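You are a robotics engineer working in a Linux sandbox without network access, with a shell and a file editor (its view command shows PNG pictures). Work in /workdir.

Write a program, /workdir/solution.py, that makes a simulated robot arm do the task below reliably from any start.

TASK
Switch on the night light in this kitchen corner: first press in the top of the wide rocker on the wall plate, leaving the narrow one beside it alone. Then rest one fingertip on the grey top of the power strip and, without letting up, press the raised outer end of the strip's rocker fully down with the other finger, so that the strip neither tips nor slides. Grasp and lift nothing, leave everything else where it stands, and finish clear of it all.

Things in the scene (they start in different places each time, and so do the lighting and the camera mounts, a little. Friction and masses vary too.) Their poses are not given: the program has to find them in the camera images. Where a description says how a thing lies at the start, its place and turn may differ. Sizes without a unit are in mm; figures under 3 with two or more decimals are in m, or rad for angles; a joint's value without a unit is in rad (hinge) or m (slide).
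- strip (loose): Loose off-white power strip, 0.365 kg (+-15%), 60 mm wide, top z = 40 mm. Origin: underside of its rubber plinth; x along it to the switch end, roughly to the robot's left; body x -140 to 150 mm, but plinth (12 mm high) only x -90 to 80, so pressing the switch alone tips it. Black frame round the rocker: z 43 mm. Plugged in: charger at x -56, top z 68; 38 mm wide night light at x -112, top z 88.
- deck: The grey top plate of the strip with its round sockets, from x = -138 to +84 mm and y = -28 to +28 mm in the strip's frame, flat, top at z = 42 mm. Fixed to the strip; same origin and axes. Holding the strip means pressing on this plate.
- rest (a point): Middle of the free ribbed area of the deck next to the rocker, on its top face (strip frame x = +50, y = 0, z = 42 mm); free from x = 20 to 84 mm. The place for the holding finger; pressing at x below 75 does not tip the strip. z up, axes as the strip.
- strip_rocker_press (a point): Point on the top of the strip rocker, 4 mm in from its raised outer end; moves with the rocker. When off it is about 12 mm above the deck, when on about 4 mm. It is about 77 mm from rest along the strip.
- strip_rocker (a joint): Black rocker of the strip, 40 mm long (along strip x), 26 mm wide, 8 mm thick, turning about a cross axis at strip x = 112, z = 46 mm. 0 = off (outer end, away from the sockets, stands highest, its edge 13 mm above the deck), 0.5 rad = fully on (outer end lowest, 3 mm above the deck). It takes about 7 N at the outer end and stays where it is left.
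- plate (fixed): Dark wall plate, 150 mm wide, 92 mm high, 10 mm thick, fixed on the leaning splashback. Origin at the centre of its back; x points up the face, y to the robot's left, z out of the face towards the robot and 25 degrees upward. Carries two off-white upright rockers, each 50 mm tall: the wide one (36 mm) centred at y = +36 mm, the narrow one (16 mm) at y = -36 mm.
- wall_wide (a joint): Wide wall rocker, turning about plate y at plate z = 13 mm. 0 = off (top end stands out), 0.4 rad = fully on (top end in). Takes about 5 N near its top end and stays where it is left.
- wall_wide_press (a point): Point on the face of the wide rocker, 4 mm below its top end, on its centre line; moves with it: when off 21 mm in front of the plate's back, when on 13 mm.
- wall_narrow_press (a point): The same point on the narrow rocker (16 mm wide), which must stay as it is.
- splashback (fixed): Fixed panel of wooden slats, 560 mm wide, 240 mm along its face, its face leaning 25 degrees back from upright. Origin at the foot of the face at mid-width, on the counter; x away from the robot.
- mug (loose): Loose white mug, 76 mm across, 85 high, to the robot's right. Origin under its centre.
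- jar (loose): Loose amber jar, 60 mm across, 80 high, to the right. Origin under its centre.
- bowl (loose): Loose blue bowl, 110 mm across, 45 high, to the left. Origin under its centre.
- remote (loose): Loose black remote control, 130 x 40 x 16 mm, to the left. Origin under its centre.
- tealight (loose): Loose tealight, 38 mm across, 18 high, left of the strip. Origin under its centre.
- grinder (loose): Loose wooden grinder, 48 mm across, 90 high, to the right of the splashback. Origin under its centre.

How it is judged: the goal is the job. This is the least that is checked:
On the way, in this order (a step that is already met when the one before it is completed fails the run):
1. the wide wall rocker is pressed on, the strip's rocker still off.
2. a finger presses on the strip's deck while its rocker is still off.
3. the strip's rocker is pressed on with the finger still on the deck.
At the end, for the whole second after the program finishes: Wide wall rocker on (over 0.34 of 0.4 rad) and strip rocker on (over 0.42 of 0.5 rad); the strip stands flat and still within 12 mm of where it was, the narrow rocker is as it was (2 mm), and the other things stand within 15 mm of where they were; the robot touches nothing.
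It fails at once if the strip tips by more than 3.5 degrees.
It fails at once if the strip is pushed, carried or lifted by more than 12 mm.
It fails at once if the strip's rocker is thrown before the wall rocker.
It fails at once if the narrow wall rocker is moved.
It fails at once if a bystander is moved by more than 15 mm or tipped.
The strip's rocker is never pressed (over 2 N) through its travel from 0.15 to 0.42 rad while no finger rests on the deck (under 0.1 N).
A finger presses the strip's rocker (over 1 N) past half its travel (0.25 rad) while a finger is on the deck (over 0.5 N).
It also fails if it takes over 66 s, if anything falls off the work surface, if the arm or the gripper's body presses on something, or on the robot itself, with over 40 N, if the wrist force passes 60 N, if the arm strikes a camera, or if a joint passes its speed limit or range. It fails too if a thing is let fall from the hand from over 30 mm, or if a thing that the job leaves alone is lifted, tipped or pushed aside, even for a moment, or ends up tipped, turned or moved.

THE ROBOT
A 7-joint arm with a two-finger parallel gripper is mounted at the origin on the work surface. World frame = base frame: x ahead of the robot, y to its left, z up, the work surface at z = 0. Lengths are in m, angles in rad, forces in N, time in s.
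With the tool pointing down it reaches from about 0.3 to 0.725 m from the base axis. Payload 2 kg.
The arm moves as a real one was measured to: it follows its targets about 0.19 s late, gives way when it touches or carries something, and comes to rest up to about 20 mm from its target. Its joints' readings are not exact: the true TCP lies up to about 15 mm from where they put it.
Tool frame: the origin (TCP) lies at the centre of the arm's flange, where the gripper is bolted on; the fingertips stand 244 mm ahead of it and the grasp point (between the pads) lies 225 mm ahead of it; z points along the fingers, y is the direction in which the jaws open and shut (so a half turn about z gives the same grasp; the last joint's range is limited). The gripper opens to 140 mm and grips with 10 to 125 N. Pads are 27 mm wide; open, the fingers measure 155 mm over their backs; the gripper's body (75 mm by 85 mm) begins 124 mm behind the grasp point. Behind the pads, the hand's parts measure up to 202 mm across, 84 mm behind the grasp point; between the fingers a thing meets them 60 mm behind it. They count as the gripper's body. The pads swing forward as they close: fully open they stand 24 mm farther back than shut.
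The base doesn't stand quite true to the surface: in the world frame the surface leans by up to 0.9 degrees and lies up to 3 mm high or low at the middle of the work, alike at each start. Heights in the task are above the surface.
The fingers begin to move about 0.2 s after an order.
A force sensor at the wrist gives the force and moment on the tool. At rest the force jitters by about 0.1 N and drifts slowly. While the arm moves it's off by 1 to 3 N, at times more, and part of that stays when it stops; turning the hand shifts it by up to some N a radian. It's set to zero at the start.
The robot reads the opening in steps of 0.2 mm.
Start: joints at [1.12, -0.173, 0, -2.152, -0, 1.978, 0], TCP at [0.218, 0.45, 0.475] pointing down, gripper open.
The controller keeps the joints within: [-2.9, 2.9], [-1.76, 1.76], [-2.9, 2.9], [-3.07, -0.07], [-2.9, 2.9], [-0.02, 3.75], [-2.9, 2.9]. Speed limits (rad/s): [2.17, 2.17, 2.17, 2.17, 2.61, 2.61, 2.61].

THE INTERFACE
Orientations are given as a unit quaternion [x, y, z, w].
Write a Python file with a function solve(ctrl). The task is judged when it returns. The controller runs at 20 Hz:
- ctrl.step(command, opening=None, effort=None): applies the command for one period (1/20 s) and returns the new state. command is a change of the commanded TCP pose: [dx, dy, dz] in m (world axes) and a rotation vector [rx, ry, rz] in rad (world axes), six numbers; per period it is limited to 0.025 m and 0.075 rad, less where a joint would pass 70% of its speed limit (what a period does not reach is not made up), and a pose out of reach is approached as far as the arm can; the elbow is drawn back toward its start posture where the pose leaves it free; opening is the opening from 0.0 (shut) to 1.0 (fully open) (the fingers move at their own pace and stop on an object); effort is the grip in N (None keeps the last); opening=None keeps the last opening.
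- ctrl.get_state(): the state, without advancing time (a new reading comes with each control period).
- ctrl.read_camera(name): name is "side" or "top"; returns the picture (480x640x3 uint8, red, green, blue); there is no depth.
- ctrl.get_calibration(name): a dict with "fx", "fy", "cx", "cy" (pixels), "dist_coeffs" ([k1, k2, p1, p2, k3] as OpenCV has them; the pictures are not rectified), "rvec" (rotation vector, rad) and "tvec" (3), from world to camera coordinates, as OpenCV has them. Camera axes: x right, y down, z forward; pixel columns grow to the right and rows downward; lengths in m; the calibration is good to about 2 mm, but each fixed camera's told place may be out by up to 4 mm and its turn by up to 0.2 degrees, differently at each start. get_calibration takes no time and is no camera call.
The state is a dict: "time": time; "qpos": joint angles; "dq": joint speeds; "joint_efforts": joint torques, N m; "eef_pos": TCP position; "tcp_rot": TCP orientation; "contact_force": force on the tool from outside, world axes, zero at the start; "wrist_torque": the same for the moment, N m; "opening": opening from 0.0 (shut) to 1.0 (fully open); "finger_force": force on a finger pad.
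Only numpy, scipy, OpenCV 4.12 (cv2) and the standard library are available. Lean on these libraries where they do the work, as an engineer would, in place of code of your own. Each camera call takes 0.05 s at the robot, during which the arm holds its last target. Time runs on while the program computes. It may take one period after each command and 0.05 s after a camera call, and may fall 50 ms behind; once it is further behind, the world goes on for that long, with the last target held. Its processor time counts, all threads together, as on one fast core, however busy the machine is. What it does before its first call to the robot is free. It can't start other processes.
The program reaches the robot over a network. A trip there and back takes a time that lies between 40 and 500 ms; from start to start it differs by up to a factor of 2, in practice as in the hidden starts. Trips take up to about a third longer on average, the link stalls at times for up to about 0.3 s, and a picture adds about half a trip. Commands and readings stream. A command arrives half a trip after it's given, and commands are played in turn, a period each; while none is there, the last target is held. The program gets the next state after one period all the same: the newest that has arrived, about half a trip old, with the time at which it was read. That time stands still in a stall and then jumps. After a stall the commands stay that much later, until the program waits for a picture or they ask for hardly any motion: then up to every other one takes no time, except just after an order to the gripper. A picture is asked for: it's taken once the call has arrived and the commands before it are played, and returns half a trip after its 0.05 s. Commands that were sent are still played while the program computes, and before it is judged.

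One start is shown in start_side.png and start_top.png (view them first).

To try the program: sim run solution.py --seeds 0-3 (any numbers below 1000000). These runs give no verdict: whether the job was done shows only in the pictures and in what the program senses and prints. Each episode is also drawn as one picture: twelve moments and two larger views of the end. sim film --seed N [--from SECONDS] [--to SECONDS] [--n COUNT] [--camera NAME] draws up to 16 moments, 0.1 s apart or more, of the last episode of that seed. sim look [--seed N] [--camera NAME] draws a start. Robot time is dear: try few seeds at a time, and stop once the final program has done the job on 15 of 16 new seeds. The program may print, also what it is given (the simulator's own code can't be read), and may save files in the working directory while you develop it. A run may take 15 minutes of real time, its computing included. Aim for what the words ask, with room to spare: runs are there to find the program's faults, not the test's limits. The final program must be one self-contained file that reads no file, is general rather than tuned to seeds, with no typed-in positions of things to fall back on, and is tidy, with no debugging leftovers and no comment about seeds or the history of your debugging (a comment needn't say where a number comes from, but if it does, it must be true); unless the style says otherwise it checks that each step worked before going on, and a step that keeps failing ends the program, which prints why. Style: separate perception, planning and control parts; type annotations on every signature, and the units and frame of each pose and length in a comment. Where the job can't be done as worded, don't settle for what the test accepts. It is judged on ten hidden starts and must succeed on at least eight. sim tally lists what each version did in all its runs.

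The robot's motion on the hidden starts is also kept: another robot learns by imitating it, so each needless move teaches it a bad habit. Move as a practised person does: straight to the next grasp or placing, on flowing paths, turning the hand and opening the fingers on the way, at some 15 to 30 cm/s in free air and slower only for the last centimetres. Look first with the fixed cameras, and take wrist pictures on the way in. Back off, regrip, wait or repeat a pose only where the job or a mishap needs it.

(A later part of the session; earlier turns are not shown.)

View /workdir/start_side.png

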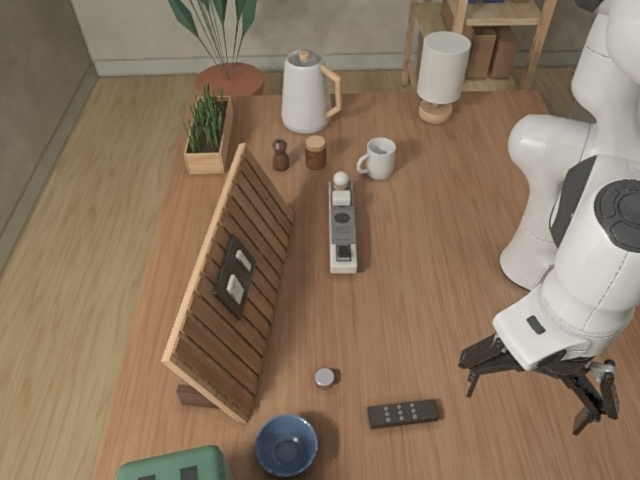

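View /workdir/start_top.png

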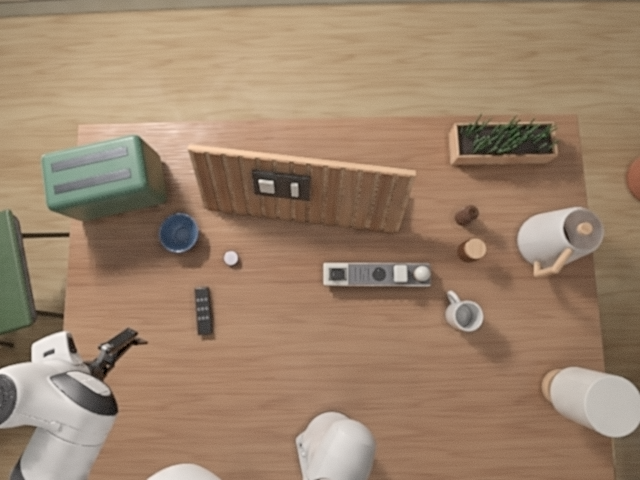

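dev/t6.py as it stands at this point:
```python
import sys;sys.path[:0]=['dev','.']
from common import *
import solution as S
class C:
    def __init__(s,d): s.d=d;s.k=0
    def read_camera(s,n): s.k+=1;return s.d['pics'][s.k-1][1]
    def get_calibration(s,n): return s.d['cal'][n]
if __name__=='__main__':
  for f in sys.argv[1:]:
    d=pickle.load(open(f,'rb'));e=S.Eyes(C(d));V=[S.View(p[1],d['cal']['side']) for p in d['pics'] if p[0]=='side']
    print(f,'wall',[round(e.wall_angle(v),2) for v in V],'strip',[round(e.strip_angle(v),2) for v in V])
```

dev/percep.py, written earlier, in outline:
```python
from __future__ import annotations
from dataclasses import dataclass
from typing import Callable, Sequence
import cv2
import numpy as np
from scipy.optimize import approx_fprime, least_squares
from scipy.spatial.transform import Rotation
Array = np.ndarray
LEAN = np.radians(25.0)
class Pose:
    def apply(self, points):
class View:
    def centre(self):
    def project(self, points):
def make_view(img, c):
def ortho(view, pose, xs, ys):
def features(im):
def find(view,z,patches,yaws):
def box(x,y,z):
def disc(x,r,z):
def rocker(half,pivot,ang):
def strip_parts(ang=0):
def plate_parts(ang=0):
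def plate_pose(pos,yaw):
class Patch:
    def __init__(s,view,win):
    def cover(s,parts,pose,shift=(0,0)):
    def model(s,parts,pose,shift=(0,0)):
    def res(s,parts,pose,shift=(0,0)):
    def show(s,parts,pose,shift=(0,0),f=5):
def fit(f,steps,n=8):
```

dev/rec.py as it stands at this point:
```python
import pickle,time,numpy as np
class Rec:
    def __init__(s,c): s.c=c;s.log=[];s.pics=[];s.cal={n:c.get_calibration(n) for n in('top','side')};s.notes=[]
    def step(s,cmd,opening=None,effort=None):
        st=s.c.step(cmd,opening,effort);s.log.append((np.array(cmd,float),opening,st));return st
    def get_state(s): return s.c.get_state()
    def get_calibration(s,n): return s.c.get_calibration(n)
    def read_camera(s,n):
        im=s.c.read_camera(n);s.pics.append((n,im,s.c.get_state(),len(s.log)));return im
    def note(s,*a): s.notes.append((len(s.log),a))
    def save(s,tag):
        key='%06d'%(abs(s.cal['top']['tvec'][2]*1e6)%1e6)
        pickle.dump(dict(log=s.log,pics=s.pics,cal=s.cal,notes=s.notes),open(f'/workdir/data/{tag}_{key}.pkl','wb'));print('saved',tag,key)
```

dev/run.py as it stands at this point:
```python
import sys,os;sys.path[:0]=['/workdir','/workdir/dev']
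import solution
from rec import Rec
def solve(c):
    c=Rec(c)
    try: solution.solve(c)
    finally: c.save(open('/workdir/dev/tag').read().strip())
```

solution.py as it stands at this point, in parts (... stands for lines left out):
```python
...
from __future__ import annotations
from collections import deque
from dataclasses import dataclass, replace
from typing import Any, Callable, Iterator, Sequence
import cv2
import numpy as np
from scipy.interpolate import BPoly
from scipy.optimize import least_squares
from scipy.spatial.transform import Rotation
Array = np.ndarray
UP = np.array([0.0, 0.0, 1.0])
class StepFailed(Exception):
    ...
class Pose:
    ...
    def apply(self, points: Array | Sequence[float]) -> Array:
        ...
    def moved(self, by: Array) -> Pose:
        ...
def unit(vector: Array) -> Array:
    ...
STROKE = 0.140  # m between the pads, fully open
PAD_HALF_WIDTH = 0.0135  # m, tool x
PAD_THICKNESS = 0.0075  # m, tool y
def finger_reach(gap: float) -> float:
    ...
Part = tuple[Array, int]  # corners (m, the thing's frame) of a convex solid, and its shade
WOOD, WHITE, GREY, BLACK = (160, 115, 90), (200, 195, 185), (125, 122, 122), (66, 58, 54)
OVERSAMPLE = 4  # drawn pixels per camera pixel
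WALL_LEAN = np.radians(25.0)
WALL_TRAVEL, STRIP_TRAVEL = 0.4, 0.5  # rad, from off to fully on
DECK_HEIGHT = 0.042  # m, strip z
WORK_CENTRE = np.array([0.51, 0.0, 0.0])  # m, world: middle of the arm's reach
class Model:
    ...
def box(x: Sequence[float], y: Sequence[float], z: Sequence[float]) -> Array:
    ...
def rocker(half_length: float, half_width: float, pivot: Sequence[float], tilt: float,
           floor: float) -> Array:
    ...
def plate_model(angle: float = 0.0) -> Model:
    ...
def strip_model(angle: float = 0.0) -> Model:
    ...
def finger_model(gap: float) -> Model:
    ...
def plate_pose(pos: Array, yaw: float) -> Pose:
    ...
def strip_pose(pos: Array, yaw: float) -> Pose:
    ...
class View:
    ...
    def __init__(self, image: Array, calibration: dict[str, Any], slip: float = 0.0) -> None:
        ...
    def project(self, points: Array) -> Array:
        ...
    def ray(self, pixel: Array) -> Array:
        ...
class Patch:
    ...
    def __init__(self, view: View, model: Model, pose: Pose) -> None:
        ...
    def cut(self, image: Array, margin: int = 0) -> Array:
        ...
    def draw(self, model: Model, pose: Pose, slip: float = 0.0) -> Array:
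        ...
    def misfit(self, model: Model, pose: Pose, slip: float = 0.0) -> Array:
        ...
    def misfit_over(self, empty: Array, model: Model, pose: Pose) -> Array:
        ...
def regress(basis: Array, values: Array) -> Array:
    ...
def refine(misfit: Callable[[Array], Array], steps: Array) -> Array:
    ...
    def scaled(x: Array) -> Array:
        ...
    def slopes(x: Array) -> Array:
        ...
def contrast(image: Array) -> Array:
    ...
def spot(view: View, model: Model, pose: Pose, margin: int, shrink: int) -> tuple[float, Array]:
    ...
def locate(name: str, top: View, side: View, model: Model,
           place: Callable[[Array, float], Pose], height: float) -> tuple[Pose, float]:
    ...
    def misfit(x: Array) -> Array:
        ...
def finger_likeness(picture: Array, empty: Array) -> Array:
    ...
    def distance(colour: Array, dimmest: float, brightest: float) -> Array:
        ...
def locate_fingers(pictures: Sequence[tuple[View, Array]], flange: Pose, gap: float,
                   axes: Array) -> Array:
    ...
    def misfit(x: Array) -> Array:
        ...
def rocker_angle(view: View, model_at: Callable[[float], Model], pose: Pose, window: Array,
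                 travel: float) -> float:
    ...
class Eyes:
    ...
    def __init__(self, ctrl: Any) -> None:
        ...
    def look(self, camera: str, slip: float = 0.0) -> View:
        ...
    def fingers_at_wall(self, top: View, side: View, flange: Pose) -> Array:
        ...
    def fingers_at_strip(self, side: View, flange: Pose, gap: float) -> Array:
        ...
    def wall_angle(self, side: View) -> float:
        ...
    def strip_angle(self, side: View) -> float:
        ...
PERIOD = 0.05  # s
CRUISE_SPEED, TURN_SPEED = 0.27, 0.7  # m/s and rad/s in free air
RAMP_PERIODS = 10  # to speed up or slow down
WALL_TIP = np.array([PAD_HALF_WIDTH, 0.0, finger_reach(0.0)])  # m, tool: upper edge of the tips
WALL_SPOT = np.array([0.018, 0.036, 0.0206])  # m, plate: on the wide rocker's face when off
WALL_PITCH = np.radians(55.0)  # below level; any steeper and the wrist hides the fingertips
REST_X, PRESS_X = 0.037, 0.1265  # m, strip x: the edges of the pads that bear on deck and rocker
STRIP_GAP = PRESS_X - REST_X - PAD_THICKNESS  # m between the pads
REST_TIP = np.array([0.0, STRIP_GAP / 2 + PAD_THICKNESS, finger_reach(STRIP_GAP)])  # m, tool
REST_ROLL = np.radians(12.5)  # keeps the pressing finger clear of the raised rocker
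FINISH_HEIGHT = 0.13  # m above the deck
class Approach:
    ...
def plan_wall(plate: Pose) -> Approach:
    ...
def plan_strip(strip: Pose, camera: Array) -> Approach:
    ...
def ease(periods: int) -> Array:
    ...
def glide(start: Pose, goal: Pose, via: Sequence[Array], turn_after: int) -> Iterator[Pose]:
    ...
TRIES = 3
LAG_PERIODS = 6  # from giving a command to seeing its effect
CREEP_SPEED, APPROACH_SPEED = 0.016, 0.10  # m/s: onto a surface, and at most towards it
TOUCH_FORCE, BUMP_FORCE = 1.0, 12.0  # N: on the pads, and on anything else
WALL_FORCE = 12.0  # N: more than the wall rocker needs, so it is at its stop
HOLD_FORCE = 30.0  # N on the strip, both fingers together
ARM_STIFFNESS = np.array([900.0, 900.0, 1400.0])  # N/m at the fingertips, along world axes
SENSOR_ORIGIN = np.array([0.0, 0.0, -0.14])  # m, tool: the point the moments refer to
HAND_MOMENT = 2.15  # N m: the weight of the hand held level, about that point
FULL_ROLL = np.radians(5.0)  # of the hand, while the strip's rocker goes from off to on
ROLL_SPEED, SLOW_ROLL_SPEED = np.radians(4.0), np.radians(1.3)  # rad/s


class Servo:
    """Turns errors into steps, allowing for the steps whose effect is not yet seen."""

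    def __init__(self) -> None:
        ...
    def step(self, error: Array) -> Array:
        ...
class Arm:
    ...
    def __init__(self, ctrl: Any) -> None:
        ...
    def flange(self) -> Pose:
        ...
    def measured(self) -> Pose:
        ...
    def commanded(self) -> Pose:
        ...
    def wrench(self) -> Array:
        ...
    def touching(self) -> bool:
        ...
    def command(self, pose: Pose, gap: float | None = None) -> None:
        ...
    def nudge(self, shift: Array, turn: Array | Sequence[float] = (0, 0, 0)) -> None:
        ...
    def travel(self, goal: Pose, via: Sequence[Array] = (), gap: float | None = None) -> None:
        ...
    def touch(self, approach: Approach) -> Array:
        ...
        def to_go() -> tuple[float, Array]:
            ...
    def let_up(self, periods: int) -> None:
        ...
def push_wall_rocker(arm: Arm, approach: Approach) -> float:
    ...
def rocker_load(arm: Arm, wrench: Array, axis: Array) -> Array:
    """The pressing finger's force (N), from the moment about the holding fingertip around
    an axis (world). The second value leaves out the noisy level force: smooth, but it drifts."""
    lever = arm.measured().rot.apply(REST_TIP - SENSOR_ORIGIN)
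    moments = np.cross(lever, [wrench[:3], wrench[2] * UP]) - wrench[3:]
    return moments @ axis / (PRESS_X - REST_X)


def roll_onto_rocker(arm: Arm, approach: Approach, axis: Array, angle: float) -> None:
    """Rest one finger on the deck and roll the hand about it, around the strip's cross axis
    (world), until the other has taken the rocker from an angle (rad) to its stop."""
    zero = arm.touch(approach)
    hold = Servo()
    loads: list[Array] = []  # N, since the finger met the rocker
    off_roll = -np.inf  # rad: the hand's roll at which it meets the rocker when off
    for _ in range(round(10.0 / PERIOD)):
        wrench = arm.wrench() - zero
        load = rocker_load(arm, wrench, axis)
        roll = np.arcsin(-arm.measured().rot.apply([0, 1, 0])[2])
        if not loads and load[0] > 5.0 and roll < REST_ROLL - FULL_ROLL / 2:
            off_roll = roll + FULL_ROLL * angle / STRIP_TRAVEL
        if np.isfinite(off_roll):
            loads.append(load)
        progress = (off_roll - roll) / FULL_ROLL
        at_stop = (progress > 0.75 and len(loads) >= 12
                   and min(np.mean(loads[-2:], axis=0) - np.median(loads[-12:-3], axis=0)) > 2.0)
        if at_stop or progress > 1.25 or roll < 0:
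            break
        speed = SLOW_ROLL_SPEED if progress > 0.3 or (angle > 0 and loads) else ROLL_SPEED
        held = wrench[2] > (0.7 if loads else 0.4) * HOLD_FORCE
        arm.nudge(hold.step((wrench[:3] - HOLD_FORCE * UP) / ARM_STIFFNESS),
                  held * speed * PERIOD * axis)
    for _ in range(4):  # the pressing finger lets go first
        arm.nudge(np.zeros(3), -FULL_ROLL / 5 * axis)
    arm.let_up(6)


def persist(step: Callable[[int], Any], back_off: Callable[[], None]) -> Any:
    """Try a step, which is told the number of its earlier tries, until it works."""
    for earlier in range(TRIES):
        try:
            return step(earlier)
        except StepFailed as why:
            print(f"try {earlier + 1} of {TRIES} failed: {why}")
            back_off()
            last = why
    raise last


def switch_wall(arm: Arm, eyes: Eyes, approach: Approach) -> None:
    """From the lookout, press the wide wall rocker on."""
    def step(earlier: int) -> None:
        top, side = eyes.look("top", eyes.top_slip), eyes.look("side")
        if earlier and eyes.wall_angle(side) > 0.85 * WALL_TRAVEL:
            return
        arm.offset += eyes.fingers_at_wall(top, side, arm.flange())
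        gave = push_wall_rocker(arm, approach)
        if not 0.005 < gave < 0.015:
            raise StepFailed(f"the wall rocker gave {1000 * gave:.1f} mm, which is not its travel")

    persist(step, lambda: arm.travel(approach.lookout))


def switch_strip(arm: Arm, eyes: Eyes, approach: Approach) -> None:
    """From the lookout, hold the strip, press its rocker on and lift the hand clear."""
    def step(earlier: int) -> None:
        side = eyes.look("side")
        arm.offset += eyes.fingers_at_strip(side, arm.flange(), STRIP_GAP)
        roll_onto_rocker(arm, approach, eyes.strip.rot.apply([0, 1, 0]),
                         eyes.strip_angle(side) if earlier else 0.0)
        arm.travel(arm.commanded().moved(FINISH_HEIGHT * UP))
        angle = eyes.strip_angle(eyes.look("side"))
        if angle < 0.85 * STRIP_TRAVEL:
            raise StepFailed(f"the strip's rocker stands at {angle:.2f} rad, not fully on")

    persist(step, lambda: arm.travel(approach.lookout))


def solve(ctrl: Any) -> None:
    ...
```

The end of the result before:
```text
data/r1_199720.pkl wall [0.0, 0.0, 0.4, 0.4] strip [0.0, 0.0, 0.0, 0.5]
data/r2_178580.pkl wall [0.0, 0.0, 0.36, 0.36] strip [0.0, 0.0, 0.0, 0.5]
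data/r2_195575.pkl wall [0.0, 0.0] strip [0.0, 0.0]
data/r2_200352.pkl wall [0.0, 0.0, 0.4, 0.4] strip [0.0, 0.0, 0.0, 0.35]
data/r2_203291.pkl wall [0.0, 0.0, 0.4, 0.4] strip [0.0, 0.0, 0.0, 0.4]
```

```bash
cd /workdir; cat > dev/t7.py <<'E'
import sys;sys.path[:0]=['dev','.']
from t6 import *
from percep import montage
from dataclasses import replace
np.set_printoptions(suppress=True,linewidth=200,precision=2)
ims=[]
for f in sys.argv[1:]:
    d=pickle.load(open(f,'rb'));e=S.Eyes(C(d));V=[S.View(p[1],d['cal']['side']) for p in d['pics'] if p[0]=='side']
    W=S.box((0.080, 0.16), (-0.036, 0.036), (0.030, 0.050));sh=[]
    for v,a in((V[0],0),(V[-1],.5)):
        m=S.strip_model(a);p=S.Patch(v,replace(m,window=W),e.strip)
        x=S.refine(lambda x:p.misfit(m,e.strip.moved(e.strip.rot.apply([*x,0]))),np.array([.001,.001]));sh.append(x)
        im=p.cut(v.image);mo=np.zeros_like(im);mo[p.mask]=p.misfit(m,e.strip).reshape(-1,3)+p.pixels
        ims.append(cv2.resize(np.hstack([im,mo]),None,fx=8,fy=8,interpolation=cv2.INTER_NEAREST))
    p=S.Patch(v,replace(m,window=S.box((0.080, 0.145), (-0.024, 0.024), (0.040, 0.050))),e.strip)
    print(f,np.array(sh).ravel()*1e3,np.array([np.std(p.misfit(S.strip_model(a),e.strip)) for a in np.linspace(0,.5,11)]))
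montage(ims,2)
E
OMP_NUM_THREADS=1 python3 dev/t7.py data/r1_199720.pkl data/r2_178580.pkl data/r2_200352.pkl data/r2_203291.pkl
```

View /tmp/a.png

```text
data/r1_199720.pkl [-0.45  0.1  -0.49 -0.11] [10.94 10.95 10.99 11.02 11.08 10.31  9.69  9.33  9.27  9.27  9.26]
data/r2_178580.pkl [-0.1   0.03 -0.14  0.02] [13.61 13.56 13.54 13.5  12.88 11.94 11.25 11.07 10.96 10.91 10.85]
data/r2_200352.pkl [-0.04  0.02  0.01 -0.04] [16.22 16.23 16.24 16.2  15.57 15.29 15.21 15.19 15.19 15.22 15.25]
data/r2_203291.pkl [ 0.45  0.14  0.48 -0.09] [11.45 11.48 11.48 10.84 10.56 10.35 10.19 10.07 10.07 10.07 10.1 ]
```

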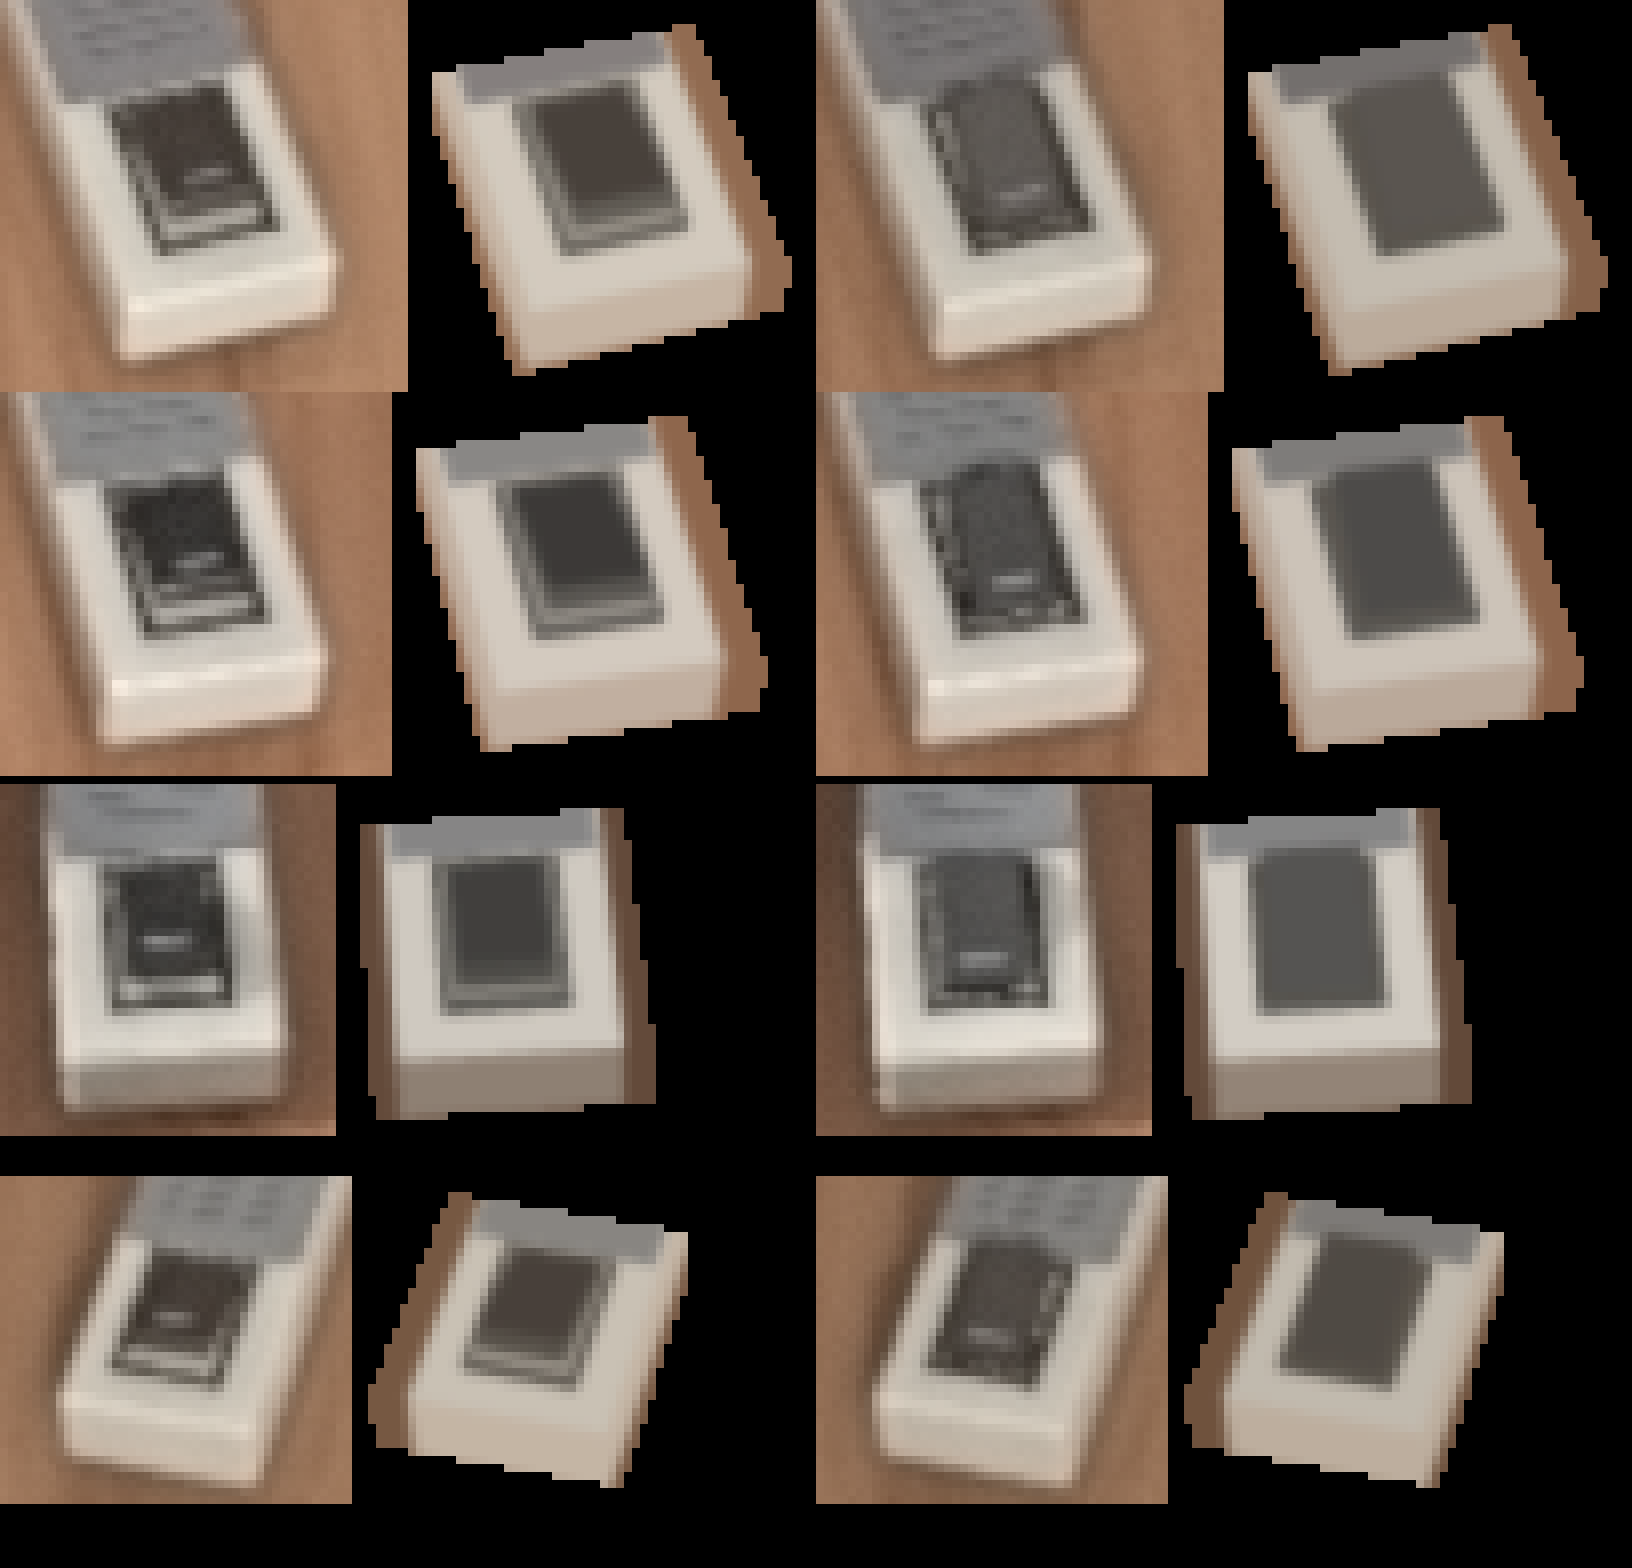

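```bash
cd /workdir; python3 - <<'E'
s=open('solution.py').read()
def rep(a,b):
    global s
    assert s.count(a)==1,a
    s=s.replace(a,b)
a=s.index('def roll_onto_rocker(');b=s.index('def persist(')
s=s[:a]+'''def roll_onto_rocker(arm: Arm, approach: Approach, axis: Array) -> bool:
    """Rest one finger on the deck and roll the hand about it, around the strip's cross axis
    (world), until the other has the rocker at its stop. Returns whether the roll got there."""
    zero = arm.touch(approach)
    hold = Servo()
    loads: deque[Array] = deque([np.zeros(2)] * 12, maxlen=12)  # N
    meeting_roll, arrived = LEAST_MEETING_ROLL, False
    for _ in range(round(9.0 / PERIOD)):
        wrench = arm.wrench() - zero
        loads.append(rocker_load(arm, wrench, axis))
        roll = np.arcsin(-arm.measured().rot.apply([0, 1, 0])[2])
        if loads[-1][0] > ROCKER_FORCE and roll < REST_ROLL - FULL_ROLL / 2:
            meeting_roll = max(meeting_roll, roll)
        progress = (meeting_roll - roll) / FULL_ROLL
        earlier, latest = np.split(np.array(loads), [-2])
        rise = min(latest.mean(axis=0) - np.median(earlier, axis=0))
        arrived = (progress > 0.75 and rise > STOP_RISE) or progress > 1.25
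        if arrived:
            break
        speed = ROLL_SPEED if progress < 0.3 else SLOW_ROLL_SPEED
        held = wrench[2] > 0.6 * HOLD_FORCE
        arm.nudge(hold.step((wrench[:3] - HOLD_FORCE * UP) / ARM_STIFFNESS),
                  held * speed * PERIOD * axis)
    for _ in range(4):  # the pressing finger lets go first
        arm.nudge(np.zeros(3), -FULL_ROLL / 5 * axis)
    arm.let_up(6)
    return bool(arrived)


'''+s[b:]
a=s.index('    def step(earlier: int) -> None:\n        side = eyes.look("side")');b=s.index('    persist(step',a)
s=s[:a]+'''    def step(_: int) -> None:
        arm.offset += eyes.fingers_at_strip(eyes.look("side"), arm.flange(), STRIP_GAP)
        arrived = roll_onto_rocker(arm, approach, eyes.strip.rot.apply([0, 1, 0]))
        arm.travel(arm.commanded().moved(FINISH_HEIGHT * UP))
        if not arrived:
            raise StepFailed("the hand could not be rolled down onto the strip's rocker")
        if eyes.strip_angle(eyes.look("side")) < STRIP_TRAVEL / 2:
            raise StepFailed("the strip's rocker still looks off")

'''+s[b:]
rep('''ROLL_SPEED, SLOW''','''LEAST_MEETING_ROLL = np.radians(7.0)  # the finger meets the rocker, if off, at a greater roll
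ROCKER_FORCE, STOP_RISE = 5.0, 2.0  # N: the finger is on the rocker; a rise that marks its stop
ROLL_SPEED, SLOW''')
open('solution.py','w').write(s)
E
cat > dev/run.py <<'E'
import sys,os;sys.path[:0]=['/workdir','/workdir/dev']
import solution as S,numpy as np
from rec import Rec
def solve(c):
    c=Rec(c)
    t0,l0,p0,r0=S.Arm.touch,S.Arm.let_up,S.push_wall_rocker,S.roll_onto_rocker
    def touch(a,ap):
        wall=a.tip is S.WALL_TIP;c.note('wall' if wall else 'strip');t=a.state['time'];z=t0(a,ap);c.note('wtouch' if wall else 'touch')
        e=a.measured().pos-ap.goal.pos
        print('offset',(a.offset*1e3).round(1),'touch after %.1f s, depth %.1f'%(a.state['time']-t,e@ap.direction*1e3),'gauge',(ap.gauge@e).round(2));return z
    def letup(a,n):
        if a.tip is S.WALL_TIP: c.note('leave')
        else: c.notes.append((len(c.log)-4,('unroll',)));c.note('lift')
        l0(a,n)
    def push(a,ap):
        g=p0(a,ap);print('gave %.1f'%(g*1e3));return g
    S.Arm.touch,S.Arm.let_up,S.push_wall_rocker=touch,letup,push
    try: S.solve(c)
    finally:
        S.Arm.touch,S.Arm.let_up,S.push_wall_rocker=t0,l0,p0
        c.save(open('/workdir/dev/tag').read().strip())
E
echo r3 > dev/tag; sim run dev/run.py --seeds 3,5,6,8; python3 dev/t5.py data/r3*
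```

View /tmp/a.png

```text
seed 3: ran (19.37 s, 0.24 s of it while the program computed)
  peaks (forces smoothed over 0.04 s; joint_speed as a share of its limit): {'wrist_N': 29.74, 'joint_speed': 0.39}
  printed:
    offset [-5.   0.9 -9.2] touch after 1.8 s, depth -1.3 gauge [-0.23  0.11]
    gave 7.5
    offset [ -6.3   2.1 -10.3] touch after 2.8 s, depth 6.9 gauge [-0.09 -0.02]
    Both rockers are on.
    saved r3 217722
seed 5: ran (21.42 s, 0.28 s of it while the program computed)
  peaks (forces smoothed over 0.04 s; joint_speed as a share of its limit): {'wrist_N': 30.31, 'joint_speed': 0.34}
  printed:
    offset [ -6.8   1.4 -15.1] touch after 1.8 s, depth -0.8 gauge [-0.1   0.16]
    gave 9.7
    offset [ -6.8   1.6 -15.2] touch after 2.7 s, depth 9.9 gauge [ 0.01 -0.04]
    Both rockers are on.
    saved r3 195575
seed 6: ran (21.16 s, 0.22 s of it while the program computed)
  peaks (forces smoothed over 0.04 s; joint_speed as a share of its limit): {'wrist_N': 30.04, 'joint_speed': 0.38}
  printed:
    offset [ -5.   -2.6 -19.1] touch after 2.1 s, depth 1.2 gauge [-0.06  0.18]
    gave 9.2
    offset [ -7.1  -0.7 -20.6] touch after 3.0 s, depth 12.8 gauge [ 0.25 -0.29]
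    Both rockers are on.
    saved r3 198280
seed 8: ran (16.52 s, 0.32 s of it while the program computed)
  peaks (forces smoothed over 0.04 s; joint_speed as a share of its limit): {'wrist_N': 14.33, 'joint_speed': 0.26}
  printed:
    offset [-8.9  8.3  9.6] touch after 2.1 s, depth 0.1 gauge [0.21 0.04]
    gave 0.1
    try 1 of 3 failed: the wall rocker gave 0.1 mm, which is not its travel
    offset [-9.   6.   5.2] touch after 1.9 s, depth 0.0 gauge [ 0.04 -0.01]
    gave 0.4
    try 2 of 3 failed: the wall rocker gave 0.4 mm, which is not its travel
    offset [-9.7  8.6  9.4] touch after 2.1 s, depth -0.7 gauge [0.11 0.01]
    gave 0.4
    try 3 of 3 failed: the wall rocker gave 0.4 mm, which is not its travel
    Stopped: the wall rocker gave 0.4 mm, which is not its travel.
    saved r3 203291
seed 3 drawn, picture: /workdir/pics/film_19_3.png
seed 5 drawn, picture: /workdir/pics/film_19_5.png
seed 6 drawn, picture: /workdir/pics/film_19_6.png
seed 8 drawn, picture: /workdir/pics/film_19_8.png
4 run
data/r3_195575.pkl [ 0.116 -0.005] 0.04875445447138555
data/r3_198280.pkl [ 0.116 -0.007] 0.0843394759735198
Traceback (most recent call last):
  File "/workdir/dev/t5.py", line 8, in <module>
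    t=N['touch'];e=N['unroll']+6;F=F-np.median(F[t-11:t-1],0);M=M-np.median(M[t-11:t-1],0)
      ~^^^^^^^^^
KeyError: 'touch'
```

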